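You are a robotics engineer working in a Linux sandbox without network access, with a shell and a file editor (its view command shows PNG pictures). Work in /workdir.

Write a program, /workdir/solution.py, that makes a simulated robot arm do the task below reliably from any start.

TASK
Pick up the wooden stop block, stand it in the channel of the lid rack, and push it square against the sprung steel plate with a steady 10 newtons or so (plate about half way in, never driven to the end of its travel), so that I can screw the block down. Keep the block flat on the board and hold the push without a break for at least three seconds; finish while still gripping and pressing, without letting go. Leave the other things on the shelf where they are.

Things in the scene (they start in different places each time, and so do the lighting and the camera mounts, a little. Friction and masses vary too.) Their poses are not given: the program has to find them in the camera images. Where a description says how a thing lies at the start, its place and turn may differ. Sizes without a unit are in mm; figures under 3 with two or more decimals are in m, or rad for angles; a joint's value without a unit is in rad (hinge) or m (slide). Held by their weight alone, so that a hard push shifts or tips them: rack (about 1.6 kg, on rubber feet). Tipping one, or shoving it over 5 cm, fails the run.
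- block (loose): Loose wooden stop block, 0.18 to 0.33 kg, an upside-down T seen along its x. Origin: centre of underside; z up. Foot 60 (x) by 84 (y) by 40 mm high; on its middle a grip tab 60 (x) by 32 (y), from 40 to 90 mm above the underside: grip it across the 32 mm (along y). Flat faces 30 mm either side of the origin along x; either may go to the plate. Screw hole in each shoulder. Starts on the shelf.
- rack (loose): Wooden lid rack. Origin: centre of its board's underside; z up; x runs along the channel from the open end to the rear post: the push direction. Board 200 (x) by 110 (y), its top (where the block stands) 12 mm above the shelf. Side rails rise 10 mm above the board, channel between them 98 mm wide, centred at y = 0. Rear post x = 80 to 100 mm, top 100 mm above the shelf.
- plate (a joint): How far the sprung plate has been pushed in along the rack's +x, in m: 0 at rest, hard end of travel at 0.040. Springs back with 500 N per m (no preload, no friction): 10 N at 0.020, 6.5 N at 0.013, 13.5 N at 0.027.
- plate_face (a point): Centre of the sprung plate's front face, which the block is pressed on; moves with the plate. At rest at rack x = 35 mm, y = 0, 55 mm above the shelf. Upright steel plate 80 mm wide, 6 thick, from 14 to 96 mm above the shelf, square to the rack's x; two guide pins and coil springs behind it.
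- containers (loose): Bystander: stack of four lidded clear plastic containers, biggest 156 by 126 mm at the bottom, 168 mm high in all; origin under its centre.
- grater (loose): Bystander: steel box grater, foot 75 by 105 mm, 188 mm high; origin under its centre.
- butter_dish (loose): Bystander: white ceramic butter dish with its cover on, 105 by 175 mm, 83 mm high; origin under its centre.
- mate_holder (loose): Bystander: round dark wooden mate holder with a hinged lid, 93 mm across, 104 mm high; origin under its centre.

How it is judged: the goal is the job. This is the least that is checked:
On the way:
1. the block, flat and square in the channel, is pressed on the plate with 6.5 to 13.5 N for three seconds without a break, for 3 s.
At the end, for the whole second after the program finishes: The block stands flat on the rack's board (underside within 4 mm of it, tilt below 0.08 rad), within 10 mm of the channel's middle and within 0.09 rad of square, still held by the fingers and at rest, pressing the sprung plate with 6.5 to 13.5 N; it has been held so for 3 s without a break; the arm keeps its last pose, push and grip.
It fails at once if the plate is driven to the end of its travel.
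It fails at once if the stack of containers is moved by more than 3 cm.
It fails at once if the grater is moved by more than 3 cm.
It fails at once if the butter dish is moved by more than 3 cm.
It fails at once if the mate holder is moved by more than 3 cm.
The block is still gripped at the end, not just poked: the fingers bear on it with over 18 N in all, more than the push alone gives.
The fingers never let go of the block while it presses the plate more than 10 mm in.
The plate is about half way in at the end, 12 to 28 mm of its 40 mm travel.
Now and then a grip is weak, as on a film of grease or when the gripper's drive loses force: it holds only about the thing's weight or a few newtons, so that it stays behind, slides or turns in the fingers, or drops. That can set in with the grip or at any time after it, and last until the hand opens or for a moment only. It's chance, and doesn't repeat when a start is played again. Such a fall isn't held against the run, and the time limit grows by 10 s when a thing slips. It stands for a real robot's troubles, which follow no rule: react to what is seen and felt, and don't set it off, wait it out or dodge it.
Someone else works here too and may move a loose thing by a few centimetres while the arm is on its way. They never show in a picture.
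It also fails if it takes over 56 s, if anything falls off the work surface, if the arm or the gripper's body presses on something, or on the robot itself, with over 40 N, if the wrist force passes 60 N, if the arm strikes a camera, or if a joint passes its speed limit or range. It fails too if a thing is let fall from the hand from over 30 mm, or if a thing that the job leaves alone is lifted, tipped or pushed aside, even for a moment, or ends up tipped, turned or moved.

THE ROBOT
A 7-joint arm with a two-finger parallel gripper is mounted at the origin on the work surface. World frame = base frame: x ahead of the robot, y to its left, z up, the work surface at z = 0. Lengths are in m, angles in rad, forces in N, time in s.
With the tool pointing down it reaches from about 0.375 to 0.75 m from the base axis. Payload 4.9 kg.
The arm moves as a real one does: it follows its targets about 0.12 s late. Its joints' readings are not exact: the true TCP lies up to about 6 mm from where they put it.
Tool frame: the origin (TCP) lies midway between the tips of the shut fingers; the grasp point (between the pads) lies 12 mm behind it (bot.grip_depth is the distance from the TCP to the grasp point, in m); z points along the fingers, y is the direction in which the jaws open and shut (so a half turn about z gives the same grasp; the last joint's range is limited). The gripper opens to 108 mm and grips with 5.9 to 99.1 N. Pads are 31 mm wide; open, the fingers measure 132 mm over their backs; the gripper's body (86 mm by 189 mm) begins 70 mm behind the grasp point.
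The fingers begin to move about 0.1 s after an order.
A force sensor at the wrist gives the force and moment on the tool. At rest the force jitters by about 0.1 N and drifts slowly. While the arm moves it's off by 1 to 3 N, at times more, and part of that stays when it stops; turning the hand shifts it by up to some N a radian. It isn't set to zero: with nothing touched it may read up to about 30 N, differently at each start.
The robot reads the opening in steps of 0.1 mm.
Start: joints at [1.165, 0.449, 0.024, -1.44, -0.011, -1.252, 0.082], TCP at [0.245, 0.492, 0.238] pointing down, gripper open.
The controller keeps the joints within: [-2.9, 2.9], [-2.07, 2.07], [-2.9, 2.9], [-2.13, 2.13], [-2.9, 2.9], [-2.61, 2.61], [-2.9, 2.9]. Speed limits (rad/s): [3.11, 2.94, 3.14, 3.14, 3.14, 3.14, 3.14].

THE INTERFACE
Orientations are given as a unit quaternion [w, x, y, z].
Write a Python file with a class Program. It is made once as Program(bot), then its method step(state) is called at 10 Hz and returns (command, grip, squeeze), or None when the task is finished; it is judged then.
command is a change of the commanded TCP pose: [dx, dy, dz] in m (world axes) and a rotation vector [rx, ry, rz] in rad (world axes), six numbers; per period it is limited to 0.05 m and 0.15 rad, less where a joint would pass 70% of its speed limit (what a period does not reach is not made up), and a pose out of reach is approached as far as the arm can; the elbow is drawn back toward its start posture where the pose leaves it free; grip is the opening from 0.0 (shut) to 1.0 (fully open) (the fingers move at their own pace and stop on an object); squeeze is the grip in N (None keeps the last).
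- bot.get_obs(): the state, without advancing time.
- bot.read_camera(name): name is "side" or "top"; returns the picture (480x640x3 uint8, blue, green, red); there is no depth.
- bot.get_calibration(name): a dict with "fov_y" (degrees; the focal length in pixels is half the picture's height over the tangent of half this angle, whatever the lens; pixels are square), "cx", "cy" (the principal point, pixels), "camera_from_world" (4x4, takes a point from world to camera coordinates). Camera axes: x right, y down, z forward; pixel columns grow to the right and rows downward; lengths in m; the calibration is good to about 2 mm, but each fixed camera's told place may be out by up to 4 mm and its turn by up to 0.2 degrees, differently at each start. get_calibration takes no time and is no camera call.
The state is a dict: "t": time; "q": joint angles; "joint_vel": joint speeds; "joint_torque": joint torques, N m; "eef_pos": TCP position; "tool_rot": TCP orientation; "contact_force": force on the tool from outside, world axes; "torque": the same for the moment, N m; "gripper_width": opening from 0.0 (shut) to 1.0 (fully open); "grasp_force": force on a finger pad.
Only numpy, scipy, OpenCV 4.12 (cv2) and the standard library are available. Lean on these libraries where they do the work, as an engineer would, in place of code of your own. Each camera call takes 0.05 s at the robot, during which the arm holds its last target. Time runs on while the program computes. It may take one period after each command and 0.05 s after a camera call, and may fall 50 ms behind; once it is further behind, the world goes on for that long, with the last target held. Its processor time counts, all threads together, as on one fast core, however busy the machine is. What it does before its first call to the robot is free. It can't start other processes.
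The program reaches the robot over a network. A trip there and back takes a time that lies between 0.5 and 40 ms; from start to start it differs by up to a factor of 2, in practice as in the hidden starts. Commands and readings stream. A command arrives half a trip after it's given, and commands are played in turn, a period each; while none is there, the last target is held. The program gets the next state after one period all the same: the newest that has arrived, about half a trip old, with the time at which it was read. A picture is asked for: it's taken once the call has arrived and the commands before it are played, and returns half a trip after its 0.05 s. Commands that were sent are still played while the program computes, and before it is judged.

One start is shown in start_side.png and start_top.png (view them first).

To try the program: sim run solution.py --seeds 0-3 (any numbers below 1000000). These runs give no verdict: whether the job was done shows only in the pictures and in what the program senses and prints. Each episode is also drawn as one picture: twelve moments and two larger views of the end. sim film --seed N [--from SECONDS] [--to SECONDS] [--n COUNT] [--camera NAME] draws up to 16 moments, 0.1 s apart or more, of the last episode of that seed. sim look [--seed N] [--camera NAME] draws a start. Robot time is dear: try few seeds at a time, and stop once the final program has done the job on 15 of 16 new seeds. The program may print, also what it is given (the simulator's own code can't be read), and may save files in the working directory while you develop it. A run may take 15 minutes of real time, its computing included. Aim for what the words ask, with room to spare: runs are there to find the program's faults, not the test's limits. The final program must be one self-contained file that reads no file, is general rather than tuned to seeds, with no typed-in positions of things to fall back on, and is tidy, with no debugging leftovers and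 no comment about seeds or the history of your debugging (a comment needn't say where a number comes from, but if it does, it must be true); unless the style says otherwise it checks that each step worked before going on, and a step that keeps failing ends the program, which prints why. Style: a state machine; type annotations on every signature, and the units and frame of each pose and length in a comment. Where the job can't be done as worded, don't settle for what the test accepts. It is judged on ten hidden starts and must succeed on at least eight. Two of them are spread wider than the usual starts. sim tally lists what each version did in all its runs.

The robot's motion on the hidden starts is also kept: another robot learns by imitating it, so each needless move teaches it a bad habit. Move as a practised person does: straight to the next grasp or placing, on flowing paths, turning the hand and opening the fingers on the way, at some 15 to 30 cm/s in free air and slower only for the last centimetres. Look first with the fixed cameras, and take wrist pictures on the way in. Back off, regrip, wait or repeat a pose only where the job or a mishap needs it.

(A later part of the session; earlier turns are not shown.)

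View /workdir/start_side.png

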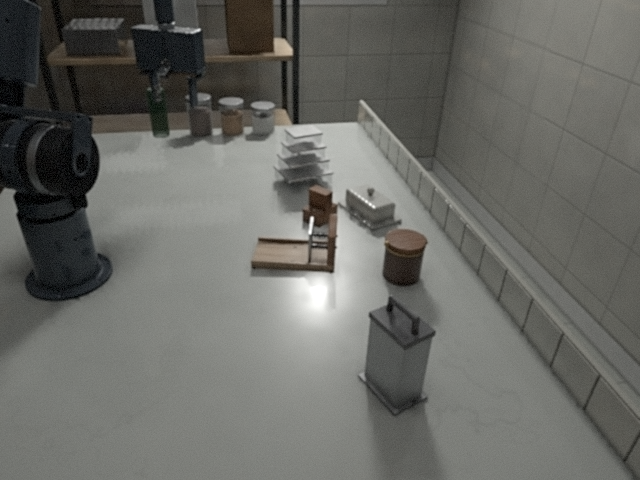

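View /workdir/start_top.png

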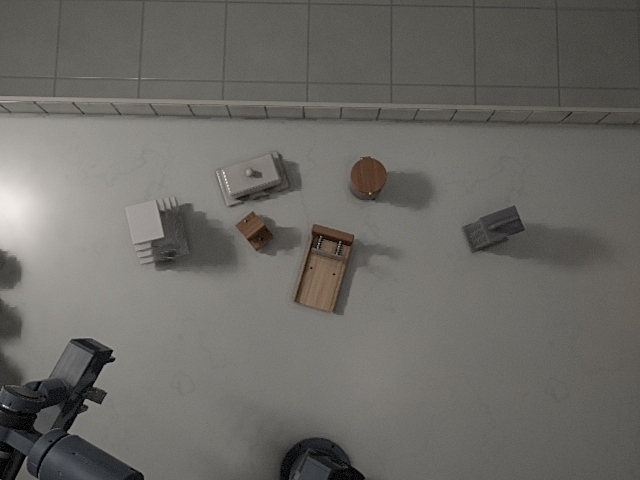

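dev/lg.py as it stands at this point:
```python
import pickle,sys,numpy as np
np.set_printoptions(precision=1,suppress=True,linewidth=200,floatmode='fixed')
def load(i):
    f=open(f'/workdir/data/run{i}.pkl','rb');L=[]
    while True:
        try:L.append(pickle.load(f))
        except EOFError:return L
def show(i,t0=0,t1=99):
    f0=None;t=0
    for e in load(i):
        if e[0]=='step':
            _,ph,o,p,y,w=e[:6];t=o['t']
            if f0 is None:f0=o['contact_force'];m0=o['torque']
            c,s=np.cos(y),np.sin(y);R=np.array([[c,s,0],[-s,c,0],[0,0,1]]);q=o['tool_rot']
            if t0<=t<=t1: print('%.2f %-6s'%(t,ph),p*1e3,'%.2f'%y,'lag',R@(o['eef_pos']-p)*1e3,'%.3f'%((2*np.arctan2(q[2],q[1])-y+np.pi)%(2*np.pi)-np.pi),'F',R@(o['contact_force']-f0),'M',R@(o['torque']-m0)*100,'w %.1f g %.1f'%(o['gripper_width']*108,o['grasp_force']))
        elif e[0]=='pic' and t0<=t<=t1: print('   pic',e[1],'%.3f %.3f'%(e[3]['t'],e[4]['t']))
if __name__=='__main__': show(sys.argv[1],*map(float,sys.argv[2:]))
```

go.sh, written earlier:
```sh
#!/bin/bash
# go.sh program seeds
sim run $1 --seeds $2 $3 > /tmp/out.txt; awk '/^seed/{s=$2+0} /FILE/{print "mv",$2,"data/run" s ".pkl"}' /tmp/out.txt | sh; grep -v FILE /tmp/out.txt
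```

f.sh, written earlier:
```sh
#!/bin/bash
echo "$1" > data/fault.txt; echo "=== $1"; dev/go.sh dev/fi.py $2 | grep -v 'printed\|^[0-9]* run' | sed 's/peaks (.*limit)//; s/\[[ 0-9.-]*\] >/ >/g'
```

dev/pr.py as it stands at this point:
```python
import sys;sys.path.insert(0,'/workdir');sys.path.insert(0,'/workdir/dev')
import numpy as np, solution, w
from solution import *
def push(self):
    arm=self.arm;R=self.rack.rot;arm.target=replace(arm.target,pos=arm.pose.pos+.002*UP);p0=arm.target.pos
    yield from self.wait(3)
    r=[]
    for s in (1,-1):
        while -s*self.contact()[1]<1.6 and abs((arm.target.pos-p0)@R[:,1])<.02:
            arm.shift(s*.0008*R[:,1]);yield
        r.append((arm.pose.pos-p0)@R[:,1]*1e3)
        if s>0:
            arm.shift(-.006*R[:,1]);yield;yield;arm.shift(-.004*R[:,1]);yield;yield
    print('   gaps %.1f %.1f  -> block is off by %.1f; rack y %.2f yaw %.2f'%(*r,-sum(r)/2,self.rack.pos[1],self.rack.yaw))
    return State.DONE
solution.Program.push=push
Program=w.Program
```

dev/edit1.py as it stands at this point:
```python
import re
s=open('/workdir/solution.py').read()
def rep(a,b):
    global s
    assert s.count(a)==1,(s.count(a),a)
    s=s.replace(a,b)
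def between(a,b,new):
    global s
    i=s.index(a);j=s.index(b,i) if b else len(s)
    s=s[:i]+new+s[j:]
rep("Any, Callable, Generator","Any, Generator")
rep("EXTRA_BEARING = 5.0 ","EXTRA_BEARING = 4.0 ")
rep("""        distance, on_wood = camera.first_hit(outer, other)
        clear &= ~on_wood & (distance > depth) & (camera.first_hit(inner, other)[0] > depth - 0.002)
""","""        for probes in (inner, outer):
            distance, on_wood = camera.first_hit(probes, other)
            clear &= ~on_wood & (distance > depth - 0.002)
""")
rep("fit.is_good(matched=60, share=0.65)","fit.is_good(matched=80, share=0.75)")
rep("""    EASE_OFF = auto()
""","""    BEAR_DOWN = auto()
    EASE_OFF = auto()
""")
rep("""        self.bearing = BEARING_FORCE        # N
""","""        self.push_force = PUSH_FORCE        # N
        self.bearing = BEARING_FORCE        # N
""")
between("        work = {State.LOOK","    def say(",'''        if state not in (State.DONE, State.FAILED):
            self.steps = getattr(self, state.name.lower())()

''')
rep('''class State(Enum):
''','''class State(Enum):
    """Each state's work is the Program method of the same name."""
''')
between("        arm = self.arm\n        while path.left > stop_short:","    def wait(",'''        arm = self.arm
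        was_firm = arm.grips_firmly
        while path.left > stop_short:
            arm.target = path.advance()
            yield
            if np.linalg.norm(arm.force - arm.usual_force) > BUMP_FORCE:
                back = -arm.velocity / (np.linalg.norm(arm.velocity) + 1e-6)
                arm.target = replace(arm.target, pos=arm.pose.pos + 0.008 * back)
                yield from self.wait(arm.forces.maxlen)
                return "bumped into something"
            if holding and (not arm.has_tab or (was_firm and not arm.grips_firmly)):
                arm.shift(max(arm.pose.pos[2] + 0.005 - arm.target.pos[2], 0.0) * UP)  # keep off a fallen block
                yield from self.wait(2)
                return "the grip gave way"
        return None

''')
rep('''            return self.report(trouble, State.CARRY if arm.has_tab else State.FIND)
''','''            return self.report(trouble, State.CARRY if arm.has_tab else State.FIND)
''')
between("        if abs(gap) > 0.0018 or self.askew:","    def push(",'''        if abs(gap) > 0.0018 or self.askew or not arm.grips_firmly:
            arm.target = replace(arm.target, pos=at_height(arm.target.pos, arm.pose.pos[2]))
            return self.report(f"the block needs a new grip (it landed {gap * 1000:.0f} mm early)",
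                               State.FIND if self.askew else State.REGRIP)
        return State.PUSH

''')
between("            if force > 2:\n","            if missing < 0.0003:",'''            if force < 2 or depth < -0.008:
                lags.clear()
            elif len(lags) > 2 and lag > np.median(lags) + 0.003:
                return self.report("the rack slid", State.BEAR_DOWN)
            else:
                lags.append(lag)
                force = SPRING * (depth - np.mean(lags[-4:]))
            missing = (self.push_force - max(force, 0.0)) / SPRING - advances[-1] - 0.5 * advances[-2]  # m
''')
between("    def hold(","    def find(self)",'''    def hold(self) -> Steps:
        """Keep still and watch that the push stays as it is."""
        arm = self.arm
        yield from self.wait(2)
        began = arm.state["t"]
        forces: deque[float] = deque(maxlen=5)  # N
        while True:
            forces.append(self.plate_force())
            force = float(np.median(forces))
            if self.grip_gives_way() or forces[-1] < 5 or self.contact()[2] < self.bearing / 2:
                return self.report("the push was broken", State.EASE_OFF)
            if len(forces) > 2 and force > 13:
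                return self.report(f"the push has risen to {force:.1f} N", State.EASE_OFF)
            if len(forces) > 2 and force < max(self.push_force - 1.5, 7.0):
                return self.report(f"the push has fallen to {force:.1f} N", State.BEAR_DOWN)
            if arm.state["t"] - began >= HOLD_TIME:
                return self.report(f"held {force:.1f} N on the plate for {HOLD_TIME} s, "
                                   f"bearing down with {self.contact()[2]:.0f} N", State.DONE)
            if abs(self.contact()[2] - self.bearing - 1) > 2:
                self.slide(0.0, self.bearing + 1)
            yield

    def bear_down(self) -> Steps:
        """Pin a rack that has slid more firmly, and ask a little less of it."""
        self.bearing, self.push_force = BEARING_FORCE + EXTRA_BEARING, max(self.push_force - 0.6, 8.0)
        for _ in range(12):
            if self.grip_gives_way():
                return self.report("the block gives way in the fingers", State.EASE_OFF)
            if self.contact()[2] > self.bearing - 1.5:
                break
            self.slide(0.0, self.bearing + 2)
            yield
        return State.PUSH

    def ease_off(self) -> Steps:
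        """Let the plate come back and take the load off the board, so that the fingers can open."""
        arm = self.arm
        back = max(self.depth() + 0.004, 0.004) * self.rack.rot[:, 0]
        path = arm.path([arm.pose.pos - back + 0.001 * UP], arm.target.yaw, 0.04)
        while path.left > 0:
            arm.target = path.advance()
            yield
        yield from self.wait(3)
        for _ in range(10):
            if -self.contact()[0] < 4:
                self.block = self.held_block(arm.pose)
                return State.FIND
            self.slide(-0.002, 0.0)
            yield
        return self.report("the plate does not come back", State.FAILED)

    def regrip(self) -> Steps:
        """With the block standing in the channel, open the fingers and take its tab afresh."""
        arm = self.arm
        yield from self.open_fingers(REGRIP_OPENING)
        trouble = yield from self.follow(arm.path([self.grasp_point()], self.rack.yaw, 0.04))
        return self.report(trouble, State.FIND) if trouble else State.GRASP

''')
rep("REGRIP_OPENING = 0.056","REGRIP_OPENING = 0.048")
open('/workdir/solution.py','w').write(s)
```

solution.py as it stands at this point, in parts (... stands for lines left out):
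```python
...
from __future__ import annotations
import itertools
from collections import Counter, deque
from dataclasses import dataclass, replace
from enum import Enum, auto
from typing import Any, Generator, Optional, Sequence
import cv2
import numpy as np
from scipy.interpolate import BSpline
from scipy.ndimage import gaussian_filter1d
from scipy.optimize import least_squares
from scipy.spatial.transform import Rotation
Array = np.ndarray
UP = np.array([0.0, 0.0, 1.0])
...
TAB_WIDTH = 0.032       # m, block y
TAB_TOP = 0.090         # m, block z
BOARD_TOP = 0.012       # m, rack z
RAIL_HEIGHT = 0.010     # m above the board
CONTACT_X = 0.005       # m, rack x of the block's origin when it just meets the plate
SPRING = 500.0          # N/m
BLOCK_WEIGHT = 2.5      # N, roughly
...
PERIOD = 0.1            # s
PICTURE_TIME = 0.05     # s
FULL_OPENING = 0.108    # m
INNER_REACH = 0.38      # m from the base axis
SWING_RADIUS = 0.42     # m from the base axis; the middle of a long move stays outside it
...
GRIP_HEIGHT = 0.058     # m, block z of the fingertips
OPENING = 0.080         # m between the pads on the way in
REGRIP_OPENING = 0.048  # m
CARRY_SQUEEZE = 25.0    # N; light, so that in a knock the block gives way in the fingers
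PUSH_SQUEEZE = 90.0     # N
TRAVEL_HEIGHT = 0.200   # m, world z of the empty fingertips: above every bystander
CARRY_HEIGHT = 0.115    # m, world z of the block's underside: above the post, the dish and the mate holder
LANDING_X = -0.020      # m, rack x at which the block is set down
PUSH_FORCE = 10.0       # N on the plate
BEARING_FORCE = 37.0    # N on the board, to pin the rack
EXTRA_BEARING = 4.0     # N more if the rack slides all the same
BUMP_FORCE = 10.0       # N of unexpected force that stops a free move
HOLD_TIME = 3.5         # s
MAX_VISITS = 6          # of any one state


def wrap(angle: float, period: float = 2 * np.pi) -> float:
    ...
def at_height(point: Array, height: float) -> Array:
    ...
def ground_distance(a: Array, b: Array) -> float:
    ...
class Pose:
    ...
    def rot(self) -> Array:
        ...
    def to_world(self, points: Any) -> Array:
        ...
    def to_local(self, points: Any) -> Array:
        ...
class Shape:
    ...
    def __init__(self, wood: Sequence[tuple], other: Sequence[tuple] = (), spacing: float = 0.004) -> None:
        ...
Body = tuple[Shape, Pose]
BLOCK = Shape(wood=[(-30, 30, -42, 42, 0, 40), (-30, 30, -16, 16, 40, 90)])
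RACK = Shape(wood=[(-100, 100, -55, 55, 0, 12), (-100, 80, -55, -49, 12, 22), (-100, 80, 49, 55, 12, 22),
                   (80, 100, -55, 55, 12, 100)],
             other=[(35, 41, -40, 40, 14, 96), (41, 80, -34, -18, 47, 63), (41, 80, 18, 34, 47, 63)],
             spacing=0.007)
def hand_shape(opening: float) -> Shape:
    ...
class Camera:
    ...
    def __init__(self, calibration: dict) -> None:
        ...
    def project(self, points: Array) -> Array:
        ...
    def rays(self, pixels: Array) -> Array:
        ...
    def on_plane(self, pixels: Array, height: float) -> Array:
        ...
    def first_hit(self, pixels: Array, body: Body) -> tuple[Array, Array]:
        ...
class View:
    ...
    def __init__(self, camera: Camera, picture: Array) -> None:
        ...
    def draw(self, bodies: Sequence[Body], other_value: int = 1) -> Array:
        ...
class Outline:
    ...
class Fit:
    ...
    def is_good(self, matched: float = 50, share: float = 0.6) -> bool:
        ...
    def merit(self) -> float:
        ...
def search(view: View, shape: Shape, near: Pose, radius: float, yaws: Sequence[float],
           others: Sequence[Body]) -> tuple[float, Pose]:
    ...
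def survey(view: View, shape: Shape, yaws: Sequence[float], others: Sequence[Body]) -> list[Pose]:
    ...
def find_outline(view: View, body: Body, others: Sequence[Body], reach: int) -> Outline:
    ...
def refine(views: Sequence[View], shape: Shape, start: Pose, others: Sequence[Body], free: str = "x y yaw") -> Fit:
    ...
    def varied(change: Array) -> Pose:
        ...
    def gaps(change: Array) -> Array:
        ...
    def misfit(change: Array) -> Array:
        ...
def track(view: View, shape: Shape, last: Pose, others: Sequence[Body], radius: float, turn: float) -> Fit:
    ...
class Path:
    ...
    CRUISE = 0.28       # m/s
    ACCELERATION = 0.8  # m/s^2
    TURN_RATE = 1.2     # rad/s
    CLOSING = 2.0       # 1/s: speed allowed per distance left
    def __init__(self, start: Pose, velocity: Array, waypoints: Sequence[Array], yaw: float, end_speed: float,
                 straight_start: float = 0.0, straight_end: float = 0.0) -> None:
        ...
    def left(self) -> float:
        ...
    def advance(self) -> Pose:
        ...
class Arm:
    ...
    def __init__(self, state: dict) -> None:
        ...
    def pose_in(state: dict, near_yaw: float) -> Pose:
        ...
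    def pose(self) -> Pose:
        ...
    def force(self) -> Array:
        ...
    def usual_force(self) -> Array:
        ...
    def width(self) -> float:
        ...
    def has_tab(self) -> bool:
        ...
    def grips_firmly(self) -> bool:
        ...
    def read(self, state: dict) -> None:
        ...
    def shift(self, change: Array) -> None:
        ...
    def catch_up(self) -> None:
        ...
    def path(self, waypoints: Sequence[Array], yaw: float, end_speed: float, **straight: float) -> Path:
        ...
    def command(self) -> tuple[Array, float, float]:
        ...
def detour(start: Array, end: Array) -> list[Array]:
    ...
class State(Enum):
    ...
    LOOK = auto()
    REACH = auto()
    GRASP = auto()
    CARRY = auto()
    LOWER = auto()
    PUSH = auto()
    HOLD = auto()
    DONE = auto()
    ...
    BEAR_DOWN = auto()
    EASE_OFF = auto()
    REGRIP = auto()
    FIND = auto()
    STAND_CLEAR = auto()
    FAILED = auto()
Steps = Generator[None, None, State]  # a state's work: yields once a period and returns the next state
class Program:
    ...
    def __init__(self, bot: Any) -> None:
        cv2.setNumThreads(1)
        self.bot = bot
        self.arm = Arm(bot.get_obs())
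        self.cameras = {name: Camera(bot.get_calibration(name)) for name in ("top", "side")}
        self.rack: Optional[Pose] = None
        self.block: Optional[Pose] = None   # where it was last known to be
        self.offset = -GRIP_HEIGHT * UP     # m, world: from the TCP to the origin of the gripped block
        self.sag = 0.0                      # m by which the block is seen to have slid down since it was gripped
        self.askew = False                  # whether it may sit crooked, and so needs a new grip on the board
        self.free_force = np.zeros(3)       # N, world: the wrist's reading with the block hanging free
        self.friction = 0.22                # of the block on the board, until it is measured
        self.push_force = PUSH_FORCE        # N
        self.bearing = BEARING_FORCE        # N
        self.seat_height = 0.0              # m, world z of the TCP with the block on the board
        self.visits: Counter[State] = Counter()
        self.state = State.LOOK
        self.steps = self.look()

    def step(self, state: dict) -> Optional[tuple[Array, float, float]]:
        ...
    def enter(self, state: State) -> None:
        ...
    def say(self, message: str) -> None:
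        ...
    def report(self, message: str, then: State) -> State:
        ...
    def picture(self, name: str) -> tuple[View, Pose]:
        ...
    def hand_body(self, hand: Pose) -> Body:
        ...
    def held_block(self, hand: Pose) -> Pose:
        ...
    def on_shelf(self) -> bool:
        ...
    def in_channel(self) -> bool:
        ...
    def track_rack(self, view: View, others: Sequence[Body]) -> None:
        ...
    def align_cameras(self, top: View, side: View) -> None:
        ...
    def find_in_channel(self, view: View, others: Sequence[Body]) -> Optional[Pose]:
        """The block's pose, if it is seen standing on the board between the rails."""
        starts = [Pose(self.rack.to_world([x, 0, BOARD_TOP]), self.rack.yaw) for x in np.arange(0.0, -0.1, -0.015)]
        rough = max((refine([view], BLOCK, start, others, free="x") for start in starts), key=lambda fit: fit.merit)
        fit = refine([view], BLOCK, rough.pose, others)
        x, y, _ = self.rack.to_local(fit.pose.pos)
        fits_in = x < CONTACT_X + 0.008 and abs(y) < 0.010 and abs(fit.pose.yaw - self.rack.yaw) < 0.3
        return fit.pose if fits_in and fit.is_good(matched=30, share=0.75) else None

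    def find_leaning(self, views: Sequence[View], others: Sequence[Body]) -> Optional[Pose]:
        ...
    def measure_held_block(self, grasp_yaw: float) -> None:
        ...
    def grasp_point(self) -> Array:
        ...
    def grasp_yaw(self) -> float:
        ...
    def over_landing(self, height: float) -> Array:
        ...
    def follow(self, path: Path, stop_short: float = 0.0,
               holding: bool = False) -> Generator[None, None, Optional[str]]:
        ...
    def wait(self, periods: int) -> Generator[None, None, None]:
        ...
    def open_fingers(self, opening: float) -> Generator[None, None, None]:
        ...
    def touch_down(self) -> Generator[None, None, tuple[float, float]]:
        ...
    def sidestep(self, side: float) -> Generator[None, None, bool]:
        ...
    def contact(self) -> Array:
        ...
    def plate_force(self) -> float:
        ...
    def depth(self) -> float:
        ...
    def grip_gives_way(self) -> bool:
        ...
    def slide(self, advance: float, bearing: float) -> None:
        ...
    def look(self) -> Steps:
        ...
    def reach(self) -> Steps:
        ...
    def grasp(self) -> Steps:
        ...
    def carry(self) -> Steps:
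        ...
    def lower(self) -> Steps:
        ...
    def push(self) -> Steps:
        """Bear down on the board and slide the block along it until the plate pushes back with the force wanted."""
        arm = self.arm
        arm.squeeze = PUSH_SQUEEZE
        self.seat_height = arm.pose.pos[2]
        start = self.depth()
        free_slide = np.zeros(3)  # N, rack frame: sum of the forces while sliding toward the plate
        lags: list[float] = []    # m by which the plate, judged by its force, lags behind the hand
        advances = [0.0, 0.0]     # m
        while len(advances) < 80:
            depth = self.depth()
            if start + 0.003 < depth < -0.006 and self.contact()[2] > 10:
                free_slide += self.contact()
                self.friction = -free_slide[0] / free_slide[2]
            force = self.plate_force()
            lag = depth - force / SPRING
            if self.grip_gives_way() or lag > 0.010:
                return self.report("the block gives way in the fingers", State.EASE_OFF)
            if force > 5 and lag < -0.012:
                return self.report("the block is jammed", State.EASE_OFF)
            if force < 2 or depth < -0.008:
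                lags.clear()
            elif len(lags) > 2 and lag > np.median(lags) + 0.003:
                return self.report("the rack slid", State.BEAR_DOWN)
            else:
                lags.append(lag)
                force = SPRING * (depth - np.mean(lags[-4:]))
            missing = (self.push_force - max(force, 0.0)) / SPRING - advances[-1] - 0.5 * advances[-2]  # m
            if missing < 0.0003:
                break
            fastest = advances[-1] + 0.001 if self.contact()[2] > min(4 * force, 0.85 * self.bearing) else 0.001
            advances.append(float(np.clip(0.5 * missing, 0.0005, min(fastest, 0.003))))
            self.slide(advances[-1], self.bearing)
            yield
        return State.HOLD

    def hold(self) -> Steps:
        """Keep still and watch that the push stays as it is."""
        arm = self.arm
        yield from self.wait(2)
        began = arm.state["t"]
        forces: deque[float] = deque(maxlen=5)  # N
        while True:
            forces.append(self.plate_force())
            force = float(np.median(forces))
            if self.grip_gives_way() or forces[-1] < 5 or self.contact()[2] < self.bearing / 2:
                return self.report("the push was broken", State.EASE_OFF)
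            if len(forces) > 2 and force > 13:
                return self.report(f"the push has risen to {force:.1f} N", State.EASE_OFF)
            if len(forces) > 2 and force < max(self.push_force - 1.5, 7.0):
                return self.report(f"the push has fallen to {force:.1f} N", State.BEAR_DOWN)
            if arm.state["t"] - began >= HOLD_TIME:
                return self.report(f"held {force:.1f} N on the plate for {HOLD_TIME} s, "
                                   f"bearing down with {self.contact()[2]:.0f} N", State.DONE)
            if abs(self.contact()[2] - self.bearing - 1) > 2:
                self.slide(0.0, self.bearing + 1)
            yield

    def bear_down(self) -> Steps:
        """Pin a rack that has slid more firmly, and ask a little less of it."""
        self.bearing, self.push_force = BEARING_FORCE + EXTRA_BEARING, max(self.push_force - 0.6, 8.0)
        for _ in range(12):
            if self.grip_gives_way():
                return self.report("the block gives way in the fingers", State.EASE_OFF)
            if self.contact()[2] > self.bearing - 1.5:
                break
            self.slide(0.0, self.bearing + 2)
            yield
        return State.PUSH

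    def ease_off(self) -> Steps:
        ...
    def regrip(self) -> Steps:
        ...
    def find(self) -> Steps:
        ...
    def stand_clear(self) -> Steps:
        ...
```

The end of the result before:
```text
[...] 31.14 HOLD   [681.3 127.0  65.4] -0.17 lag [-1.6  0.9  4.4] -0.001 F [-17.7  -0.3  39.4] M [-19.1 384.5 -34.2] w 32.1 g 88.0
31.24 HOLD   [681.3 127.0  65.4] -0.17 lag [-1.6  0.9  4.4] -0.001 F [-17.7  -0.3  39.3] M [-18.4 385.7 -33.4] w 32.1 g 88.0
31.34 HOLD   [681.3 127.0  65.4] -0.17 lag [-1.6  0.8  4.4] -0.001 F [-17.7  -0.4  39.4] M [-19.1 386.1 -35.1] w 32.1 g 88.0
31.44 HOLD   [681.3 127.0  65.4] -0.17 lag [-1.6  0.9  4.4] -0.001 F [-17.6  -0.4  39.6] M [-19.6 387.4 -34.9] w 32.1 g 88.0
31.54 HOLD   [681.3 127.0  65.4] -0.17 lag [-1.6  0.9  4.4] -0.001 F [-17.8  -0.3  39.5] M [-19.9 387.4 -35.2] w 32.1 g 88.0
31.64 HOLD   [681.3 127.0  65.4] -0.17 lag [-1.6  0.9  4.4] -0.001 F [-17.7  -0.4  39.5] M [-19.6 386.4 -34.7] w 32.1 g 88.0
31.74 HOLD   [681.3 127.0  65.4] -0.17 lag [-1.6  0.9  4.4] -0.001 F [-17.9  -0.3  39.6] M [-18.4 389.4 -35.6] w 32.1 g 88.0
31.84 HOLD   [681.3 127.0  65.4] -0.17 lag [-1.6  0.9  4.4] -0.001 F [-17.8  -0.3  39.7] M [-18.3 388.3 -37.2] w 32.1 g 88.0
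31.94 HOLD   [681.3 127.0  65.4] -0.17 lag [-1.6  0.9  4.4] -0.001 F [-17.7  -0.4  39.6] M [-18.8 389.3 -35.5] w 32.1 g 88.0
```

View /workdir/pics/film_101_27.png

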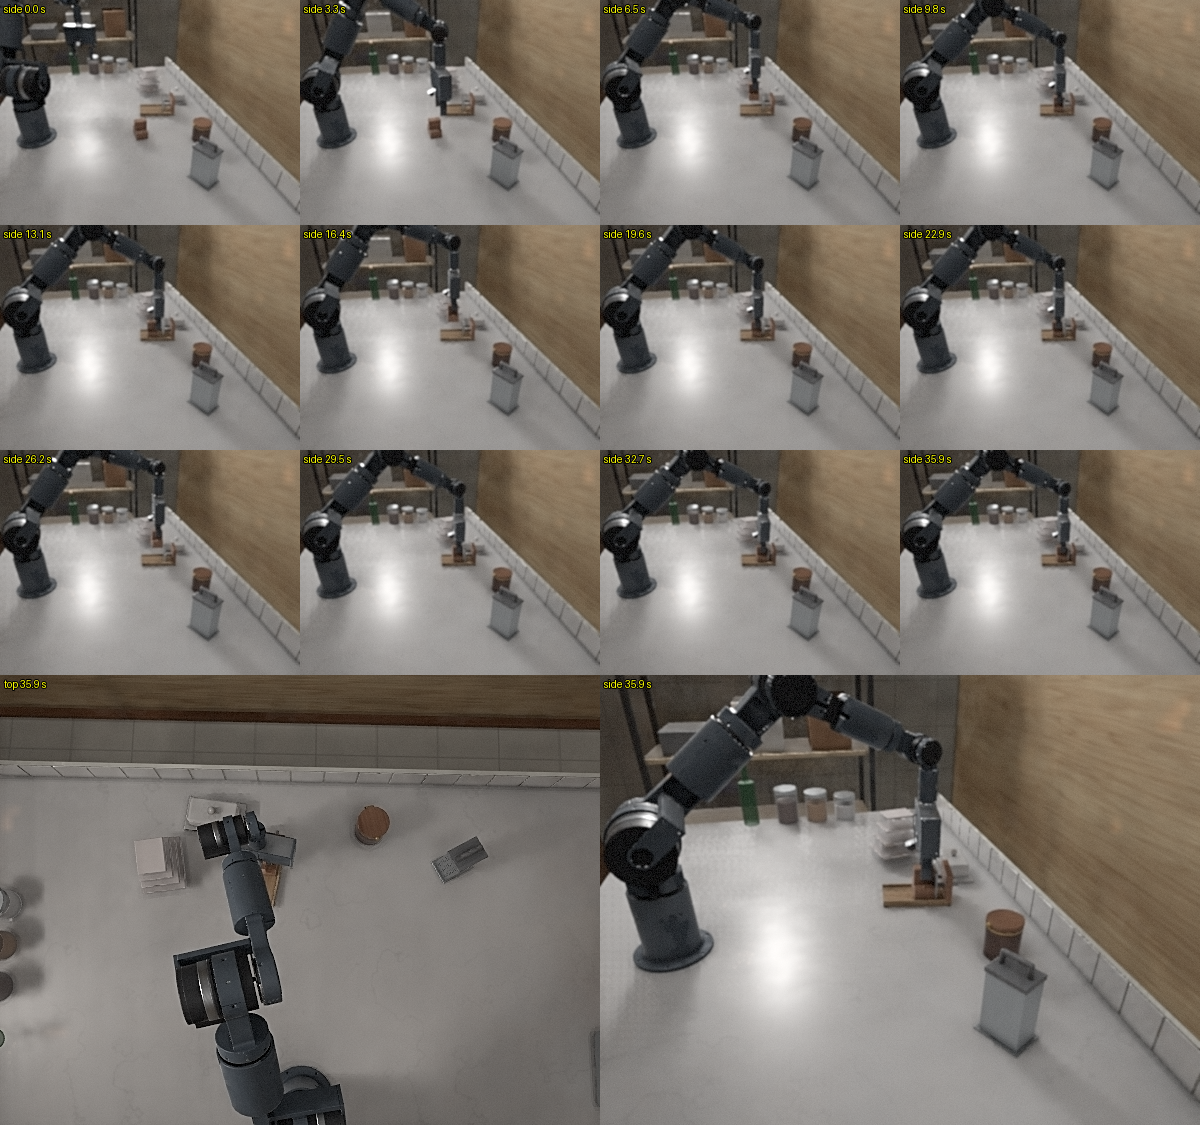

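```bash
cd /workdir && cat > dev/ed.py <<'EOF'
s=open('/workdir/solution.py').read()
def rep(a,b):
    global s
    assert s.count(a)==1,(s.count(a),a)
    s=s.replace(a,b)
def between(a,b,new):
    global s
    i=s.index(a);j=s.index(b,i) if b else len(s)
    s=s[:i]+new+s[j:]
def save(): open('/workdir/solution.py','w').write(s)
EOF
cat > /tmp/e.py <<'EOF'
import sys;sys.path.insert(0,'/workdir/dev')
from ed import *
rep("EXTRA_BEARING = 4.0 ","EXTRA_BEARING = 5.0 ")
rep('''PUSH_FORCE = 10.0       # N on the plate
''','''PUSH_FORCE = 10.0       # N on the plate
LEAST_PUSH = 7.4        # N on the plate, if the rack stands no more
''')
rep('''        """The block's pose, if it is seen standing on the board between the rails."""''',
'''        """If the block is seen standing between the rails: its pose once the closing fingers have squared it."""''')
rep("        return fit.pose if fits_in and fit.is_good(matched=30, share=0.75) else None",
'''        squared = Pose(self.rack.to_world([min(x, CONTACT_X), 0, BOARD_TOP]), self.rack.yaw)
        return squared if fits_in and fit.is_good(matched=30, share=0.75) else None''')
rep('''        self.push_force = PUSH_FORCE        # N
''','''        self.push_force = PUSH_FORCE        # N, wanted
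        self.peak_force = 0.0               # N, the most that the plate took in the last push
''')
rep('''        self.seat_height = arm.pose.pos[2]
        start''','''        self.seat_height, self.peak_force = arm.pose.pos[2], self.push_force - 1.5
        start''')
rep('''                force = SPRING * (depth - np.mean(lags[-4:]))
''','''                self.peak_force = max(self.peak_force, force)
                force = SPRING * (depth - np.mean(lags[-4:]))
''')
rep("force < max(self.push_force - 1.5, 7.0)","force < max(self.push_force - 1.5, LEAST_PUSH - 0.6)")
rep('''        self.bearing, self.push_force = BEARING_FORCE + EXTRA_BEARING, max(self.push_force - 0.6, 8.0)
''','''        self.bearing = BEARING_FORCE + EXTRA_BEARING
        self.push_force = max(min(self.peak_force, self.push_force) - 0.5, LEAST_PUSH)
''')
rep('''            self.slide(0.0, self.bearing + 2)
            yield
''','''            self.slide(0.0, self.bearing + 3)
            yield
        view, hand = self.picture("side")
        self.track_rack(view, [self.hand_body(hand), (BLOCK, self.held_block(hand))])
''')
rep("if self.contact()[2] > self.bearing - 1.5:","if self.contact()[2] > self.bearing - 1:")
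save()
EOF
python3 /tmp/e.py && dev/go.sh dev/w.py 27 | grep -v printed;  dev/f.sh "dict(kind='open',state='CARRY',n=10,len=3)" 31-33
```

```text
seed 27: ran (18.47 s, 0.23 s of it while the program computed)
  peaks (forces smoothed over 0.04 s; joint_speed as a share of its limit): {'wrist_N': 47.67, 'joint_speed': 0.23}; upsets: ['block was moved 32 mm at 2.2 s']
    12.8 s, HOLD: the push has fallen to 8.4 N
    17.1 s, HOLD: held 9.3 N on the plate for 3.5 s, bearing down with 42 N
       0.0 REACH > 4.1 GRASP > 4.5 CARRY[  1.  -4. -58.] > 7.4 LOWER[  0.  -2. -58.] > 8.6 PUSH > 10.6 HOLD > 12.8 BEAR_DOWN > 13.2 PUSH > 13.4 HOLD > 17.1 DONE
      END rack moved [0.6 0. ] depth 21.2 seen 19.7 (22 0.52) mu 0.187 [-17.1  -0.4  41.8]
seed 27 drawn, picture: /workdir/pics/film_103_27.png
1 run
=== dict(kind='open',state='CARRY',n=10,len=3)
seed 31: ran (15.45 s, 3.98 s of it while the program computed)
  : {'wrist_N': 5.41, 'joint_speed': 0.43}; upsets: ['block was moved 18 mm at 2.7 s']
       FAULT at 5.7 [ 82. -94. 116.]
    6.1 s, CARRY: the grip gave way
    6.5 s, CARRY: the grip gave way
    7.3 s, FIND: the block is not to be made out from the side
    9.7 s, LOOK: the block is not to be seen standing upright
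    10.5 s, LOOK: the block is not to be seen standing upright
    11.4 s, LOOK: the block is not to be seen standing upright
    12.2 s, LOOK: the block is not to be seen standing upright
    13.2 s, LOOK: the block is not to be seen standing upright
    14.0 s, LOOK: the block is not to be seen standing upright
    14.0 s, LOOK: giving up, as LOOK was tried 6 times
       0.0 REACH > 4.3 GRASP > 4.7 CARRY > 6.5 FIND > 7.3 STAND_CLEAR > 8.8 LOOK > 14.0 FAILED
      END rack moved [1.2 0.6] depth -144.4 seen -144.4 (0 0.00) mu 0.220 [-0.2  0.1  2.6]
seed 32: ran (18.49 s, 3.83 s of it while the program computed)
  : {'wrist_N': 9.26, 'joint_speed': 0.35}
    5.2 s, CARRY: the grip gave way
       FAULT at 8.7 [ -51. -392.  115.]
    9.1 s, CARRY: the grip gave way
    9.5 s, CARRY: the grip gave way
    10.3 s, FIND: the block is not to be made out from the side
    12.7 s, LOOK: the block is not to be seen standing upright
    13.5 s, LOOK: the block is not to be seen standing upright
    14.4 s, LOOK: the block is not to be seen standing upright
    15.3 s, LOOK: the block is not to be seen standing upright
    16.2 s, LOOK: the block is not to be seen standing upright
    17.1 s, LOOK: the block is not to be seen standing upright
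    17.1 s, LOOK: giving up, as LOOK was tried 6 times
       0.0 REACH > 4.0 GRASP > 4.4 CARRY > 5.2 FIND > 6.0 REACH > 7.4 GRASP > 7.7 CARRY > 9.5 FIND > 10.3 STAND_CLEAR > 11.8 LOOK > 17.1 FAILED
      END rack moved [0.2 2.3] depth -149.1 seen -149.1 (0 0.00) mu 0.220 [0.3 0.6 2.5]
seed 33: ran (15.31 s, 3.73 s of it while the program computed)
  : {'wrist_N': 3.8, 'joint_speed': 0.2}; upsets: ['block was moved 18 mm at 2.8 s']
       FAULT at 5.6 [ 150. -172.  116.]
    6.0 s, CARRY: the grip gave way
    6.4 s, CARRY: the grip gave way
    7.2 s, FIND: the block is not to be made out from the side
    9.7 s, LOOK: the block is not to be seen standing upright
    10.5 s, LOOK: the block is not to be seen standing upright
    11.4 s, LOOK: the block is not to be seen standing upright
    12.2 s, LOOK: the block is not to be seen standing upright
    13.0 s, LOOK: the block is not to be seen standing upright
    13.9 s, LOOK: the block is not to be seen standing upright
    13.9 s, LOOK: giving up, as LOOK was tried 6 times
       0.0 REACH > 4.2 GRASP > 4.6 CARRY > 6.4 FIND > 7.2 STAND_CLEAR > 8.8 LOOK > 13.9 FAILED
      END rack moved [ 0.3 -0.3] depth -21.7 seen -21.7 (0 0.00) mu 0.220 [-0.1  0.5  2.4]
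seed 31 drawn, picture: /workdir/pics/film_106_31.png
seed 32 drawn, picture: /workdir/pics/film_106_32.png
seed 33 drawn, picture: /workdir/pics/film_106_33.png
```

```bash
cd /workdir && cat > dev/lastpics.py <<'EOF'
import sys,cv2,numpy as np;sys.path.insert(0,'/workdir/dev');sys.path.insert(0,'/workdir')
from lg import load
import solution as S
rows=[]
for i in sys.argv[1:]:
    L=load(i);cal=[e for e in L if e[0]=='cal'][0][1];row=[]
    for c in('top','side'):
        e=[e for e in L if e[0]=='pic' and e[1]==c][-1];cam=S.Camera(cal[c]);st=e[6]
        p=cam.project((st['rack'][0]+st['block'][0])/2*[1,1,0]).astype(int)
        im=cv2.copyMakeBorder(e[2],200,200,200,200,0)[p[1]+200-90:p[1]+200+90,p[0]+200-130:p[0]+200+130]
        row.append(cv2.resize(im,None,fx=2.3,fy=2.3,interpolation=cv2.INTER_CUBIC))
    rows.append(np.hstack(row))
cv2.imwrite('/workdir/pics/z.png',np.vstack(rows))
EOF
python3 dev/lastpics.py 31 32 33; python3 dev/lg.py 32 4.2 6.2 | cut -c1-170;python3 dev/lg.py 33 5.4 6.6 | cut -c1-170
```

View /workdir/pics/z.png

```text
4.24 GRASP  [ 462.7 -136.1   58.0] 0.52 lag [-0.0  0.2  0.3] -0.000 F [-0.2  0.2  0.0] M [-5.8  1.3  3.7] w 51.5 g 0.0
4.34 GRASP  [ 462.7 -136.1   58.0] 0.52 lag [-0.1  0.1 -0.2] -0.000 F [-0.3 -0.3  0.3] M [-6.3  0.8  2.4] w 38.3 g 0.0
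   pic side 4.442 4.533
4.44 CARRY  [ 462.8 -136.1   62.4] 0.52 lag [-0.0  0.0 -4.7] -0.000 F [-0.2 -0.3 -1.8] M [-6.0 -0.3  2.5] w 32.1 g 25.0
4.63 CARRY  [ 462.8 -135.7   74.8] 0.52 lag [ -0.2  -0.0 -17.0] -0.000 F [-0.5  0.4 -3.5] M [-2.4  1.2  1.1] w 32.1 g 25.0
4.73 CARRY  [ 463.3 -134.3   95.1] 0.52 lag [ -2.0  -0.9 -35.3] 0.002 F [-0.3  0.2 -4.6] M [-6.2  2.7  3.1] w 32.1 g 25.0
4.83 CARRY  [ 464.5 -129.6  121.9] 0.50 lag [ -5.6  -3.9 -54.1] 0.022 F [-0.2 -1.0 -5.1] M [-5.5  4.1  2.7] w 32.1 g 25.0
4.93 CARRY  [ 467.2 -120.0  147.1] 0.47 lag [-11.0 -11.0 -63.0] 0.050 F [ 0.2 -0.9 -3.7] M [-9.4  5.2  1.5] w 32.1 g 20.5
5.03 CARRY  [ 467.2 -120.0  147.1] 0.47 lag [ -8.5  -9.1 -39.7] 0.037 F [-0.8 -1.0 -0.5] M [-11.1   7.2   3.3] w 17.4 g 0.0
5.13 CARRY  [ 467.2 -120.0  147.1] 0.47 lag [ -3.2  -4.9 -13.9] 0.014 F [-0.3  1.5  1.8] M [-2.2  2.2  3.7] w 2.2 g 0.0
5.23 FIND   [ 467.2 -120.0  147.1] 0.47 lag [ 1.4 -1.9  0.2] 0.005 F [0.1 0.8 1.9] M [-3.3 -4.0  2.6] w 0.5 g 0.0
5.33 FIND   [ 467.2 -120.0  147.1] 0.47 lag [ 0.7 -0.5  0.9] 0.002 F [-0.7  0.3 -0.3] M [-3.8  3.1  2.6] w 0.5 g 0.0
5.43 FIND   [ 467.2 -120.0  147.1] 0.47 lag [ 0.3 -0.3  0.0] 0.000 F [-0.0 -0.1  0.0] M [-6.9  0.7  3.1] w 4.1 g 0.0
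5.53 FIND   [ 467.2 -120.0  147.1] 0.47 lag [-0.1 -0.2 -0.6] -0.000 F [-0.3  0.2  0.0] M [-5.6  1.4  3.4] w 15.9 g 0.0
5.63 FIND   [ 467.2 -120.0  147.1] 0.47 lag [-0.3 -0.1 -1.0] -0.000 F [-0.3 -0.1  0.2] M [-6.9  2.1  2.5] w 28.9 g 0.0
5.73 FIND   [ 467.2 -120.0  147.1] 0.47 lag [-0.3 -0.0 -0.7] -0.000 F [-0.3  0.0  0.1] M [-6.3  0.5  3.6] w 42.2 g 0.0
5.83 FIND   [ 467.2 -120.0  147.1] 0.47 lag [-0.2  0.1 -0.4] -0.000 F [-0.2 -0.3  0.2] M [-6.4  1.6  2.4] w 55.4 g 0.0
5.93 FIND   [ 467.2 -120.0  147.1] 0.47 lag [-0.2  0.1 -0.1] -0.000 F [-0.5  0.0 -0.1] M [-5.8  2.2  3.5] w 68.7 g 0.0
   pic side 6.033 6.125
6.03 REACH  [ 467.5 -122.0  149.6] 0.47 lag [ 0.5  2.0 -2.6] -0.003 F [-0.2  0.1 -0.1] M [-6.1  0.5  2.5] w 78.3 g 0.0
5.43 CARRY  [580.6 -29.3 172.7] -0.89 lag [ 46.6  -5.8 -16.1] -0.202 F [ 1.3 -1.7 -2.1] M [-11.9  -4.7   0.8] w 32.1 g 24.8
5.53 CARRY  [566.5  -5.6 172.7] -0.78 lag [ 57.5 -14.3  -3.8] -0.246 F [ 0.7 -0.2 -0.5] M [-13.6  -2.2   0.8] w 32.1 g 24.8
5.63 CARRY  [552.3  18.4 172.7] -0.66 lag [ 62.6 -24.6   0.8] -0.281 F [-0.2 -1.6 -2.1] M [-13.7  -3.7   0.2] w 32.1 g 24.8
5.73 CARRY  [538.0  42.5 172.7] -0.54 lag [ 61.9 -33.3   1.3] -0.292 F [-0.5  0.7 -1.9] M [-13.3   2.9  -0.2] w 32.1 g 24.8
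5.83 CARRY  [538.0  42.5 179.3] -0.54 lag [ 37.5 -19.9  -5.0] -0.176 F [-1.1 -0.0 -0.1] M [-9.2  6.9  1.3] w 33.5 g 0.0
5.93 CARRY  [538.0  42.5 179.3] -0.54 lag [13.4 -6.5 -4.3] -0.064 F [-1.9  0.7 -0.6] M [ 1.8 25.5  2.8] w 33.9 g 0.0
6.03 CARRY  [536.7  44.7 176.3] -0.54 lag [ 4.0 -0.2  3.0] -0.011 F [-2.0  0.9  0.1] M [ 3.5 21.8  1.9] w 34.0 g 0.0
6.13 CARRY  [530.8  54.6 173.7] -0.54 lag [13.8 -5.9  7.3] -0.003 F [ 0.3  0.1 -0.2] M [-4.9  5.8  0.4] w 29.5 g 0.0
6.23 CARRY  [530.8  54.6 183.6] -0.54 lag [12.6 -6.6 -5.0] -0.004 F [ 1.0 -0.4 -0.4] M [-13.6  -3.6  -0.3] w 17.5 g 0.0
6.33 CARRY  [530.8  54.6 183.6] -0.54 lag [ 5.8 -4.2 -9.0] -0.003 F [-0.7 -0.3 -1.7] M [-8.4  6.3  0.8] w 4.6 g 0.0
6.43 FIND   [530.8  54.6 183.6] -0.54 lag [ 0.2 -1.2 -5.6] 0.001 F [-1.2 -0.5 -0.6] M [-6.5 13.4  1.0] w 0.6 g 0.0
6.53 FIND   [530.8  54.6 183.6] -0.54 lag [ 0.4  0.4 -0.5] 0.001 F [-0.1  0.4  0.7] M [-4.8  5.8  0.8] w 0.5 g 0.0
```

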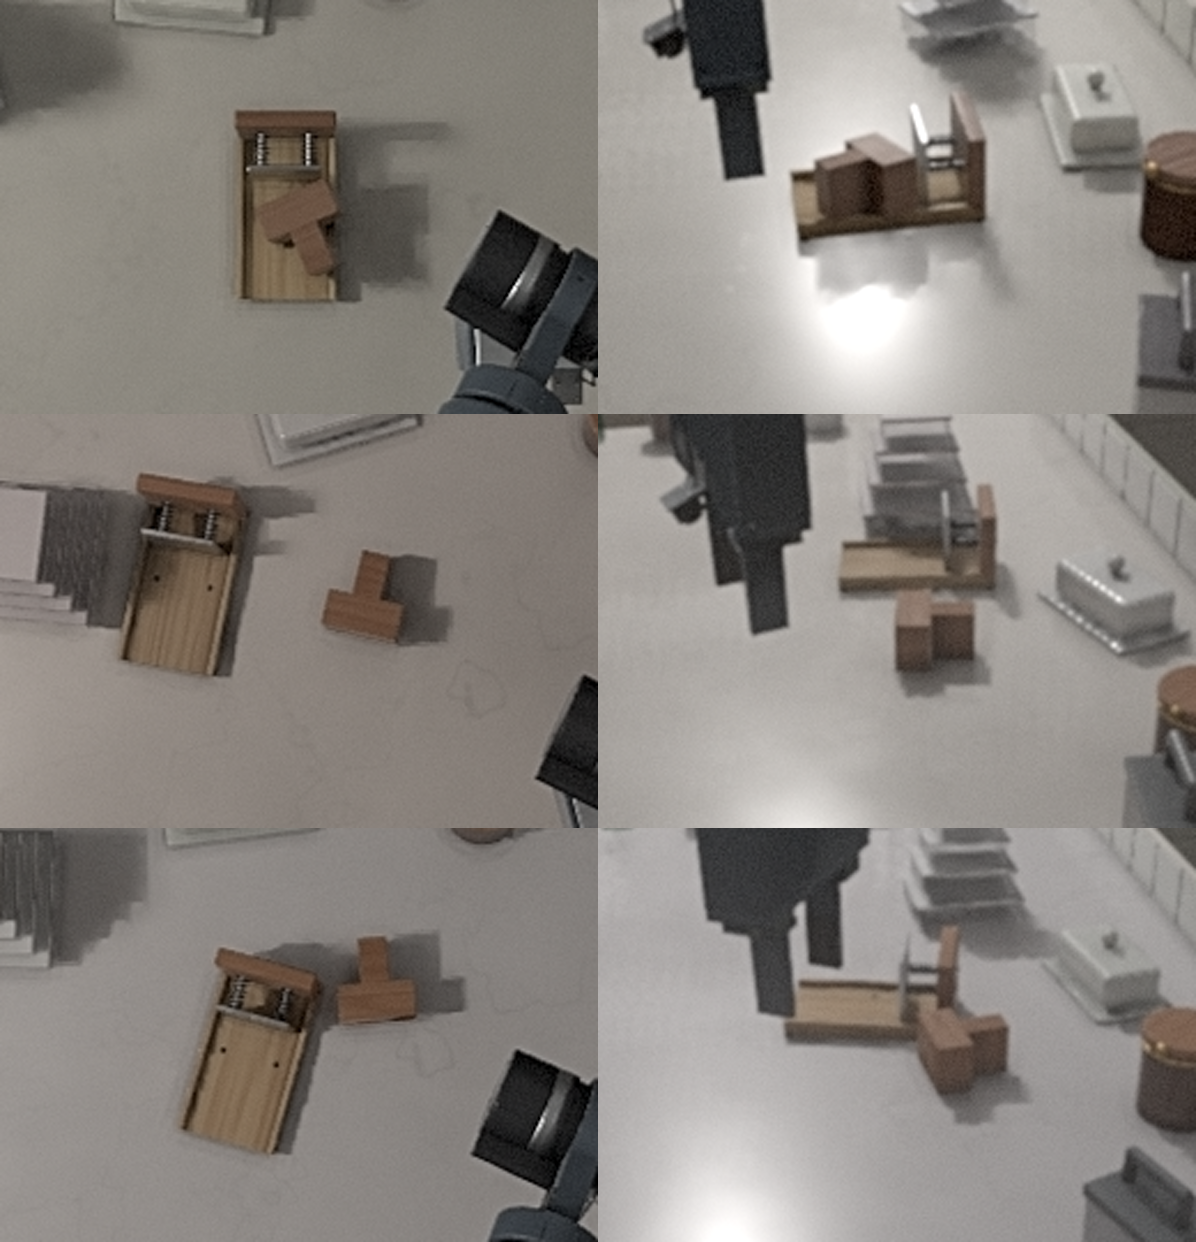

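```bash
cd /workdir && cat > dev/free.py <<'EOF'
import sys,cv2,pickle,numpy as np;sys.path.insert(0,'/workdir')
import solution as S
xs=np.arange(0.95,-0.1,-0.002);ys=np.arange(0.8,-0.8,-0.002)
Y,X=np.meshgrid(ys,xs);P=np.dstack([X,Y,0*X]);acc=np.zeros(X.shape);racks=[]
for i in range(48):
    d=pickle.load(open(f'data/{i}.pkl','rb'));cam=S.Camera(d['cal_top']);im=d['top'][0]
    v=S.View(cam,im);r=S.refine([v],S.RACK,S.survey(v,S.RACK,np.radians(range(0,360,10)),[])[0],[]).pose
    b=S.survey(v,S.BLOCK,np.radians(range(0,180,15)),[(S.RACK,r)])[0]
    racks.append([np.hypot(*r.pos[:2]),np.arctan2(r.pos[1],r.pos[0]),S.wrap(r.yaw),np.hypot(*b.pos[:2]),np.arctan2(b.pos[1],b.pos[0])])
    g=cv2.GaussianBlur(cv2.cvtColor(im,cv2.COLOR_BGR2GRAY).astype(np.float32),(0,0),1.0)
    e=np.hypot(cv2.Sobel(g,-1,1,0),cv2.Sobel(g,-1,0,1))/8/np.median(g)>0.045
    e&=cv2.dilate(v.draw([(S.RACK,r),(S.BLOCK,b)]),np.ones((13,13)))==0
    acc+=cv2.remap(e.astype(np.float32),cam.project(P).astype(np.float32),None,cv2.INTER_LINEAR)
o=cv2.cvtColor(np.uint8(255-np.clip(acc*60,0,255)),cv2.COLOR_GRAY2BGR)
for r in(0.3,0.4,0.5,0.6): cv2.circle(o,(400,475),int(r*500),(0,0,255),1)
for a in np.arange(-1.5,1.6,0.5): cv2.line(o,(400,475),(int(400-400*np.sin(a)),int(475-400*np.cos(a))),(255,0,0),1)
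cv2.imwrite('pics/z.png',cv2.resize(o,None,fx=1.5,fy=1.5));R=np.array(racks);print(R.min(0).round(2),R.max(0).round(2))
EOF
python3 dev/free.py; cat dev/q.py
```

View /workdir/pics/z.png

```text
[ 0.44 -0.54 -0.48  0.44 -0.46] [0.67 0.56 0.48 0.67 0.55]
import sys;sys.path.insert(0,'dev')
from lg import *
np.set_printoptions(precision=2)
for i in sys.argv[1:]:
    O=[e[2] for e in load(i) if e[0]=='step'];V=np.abs([o['joint_vel'] for o in O]);k=V.max(1).argmax();Q=np.array([o['q'] for o in O])
    print(i,'vmax',V.max(0),'t',O[k]['t'],O[k]['eef_pos'],O[k]['q'],'\n   range',Q.min(0),Q.max(0),'rmin',min(np.hypot(*o['eef_pos'][:2]) for o in O))
```

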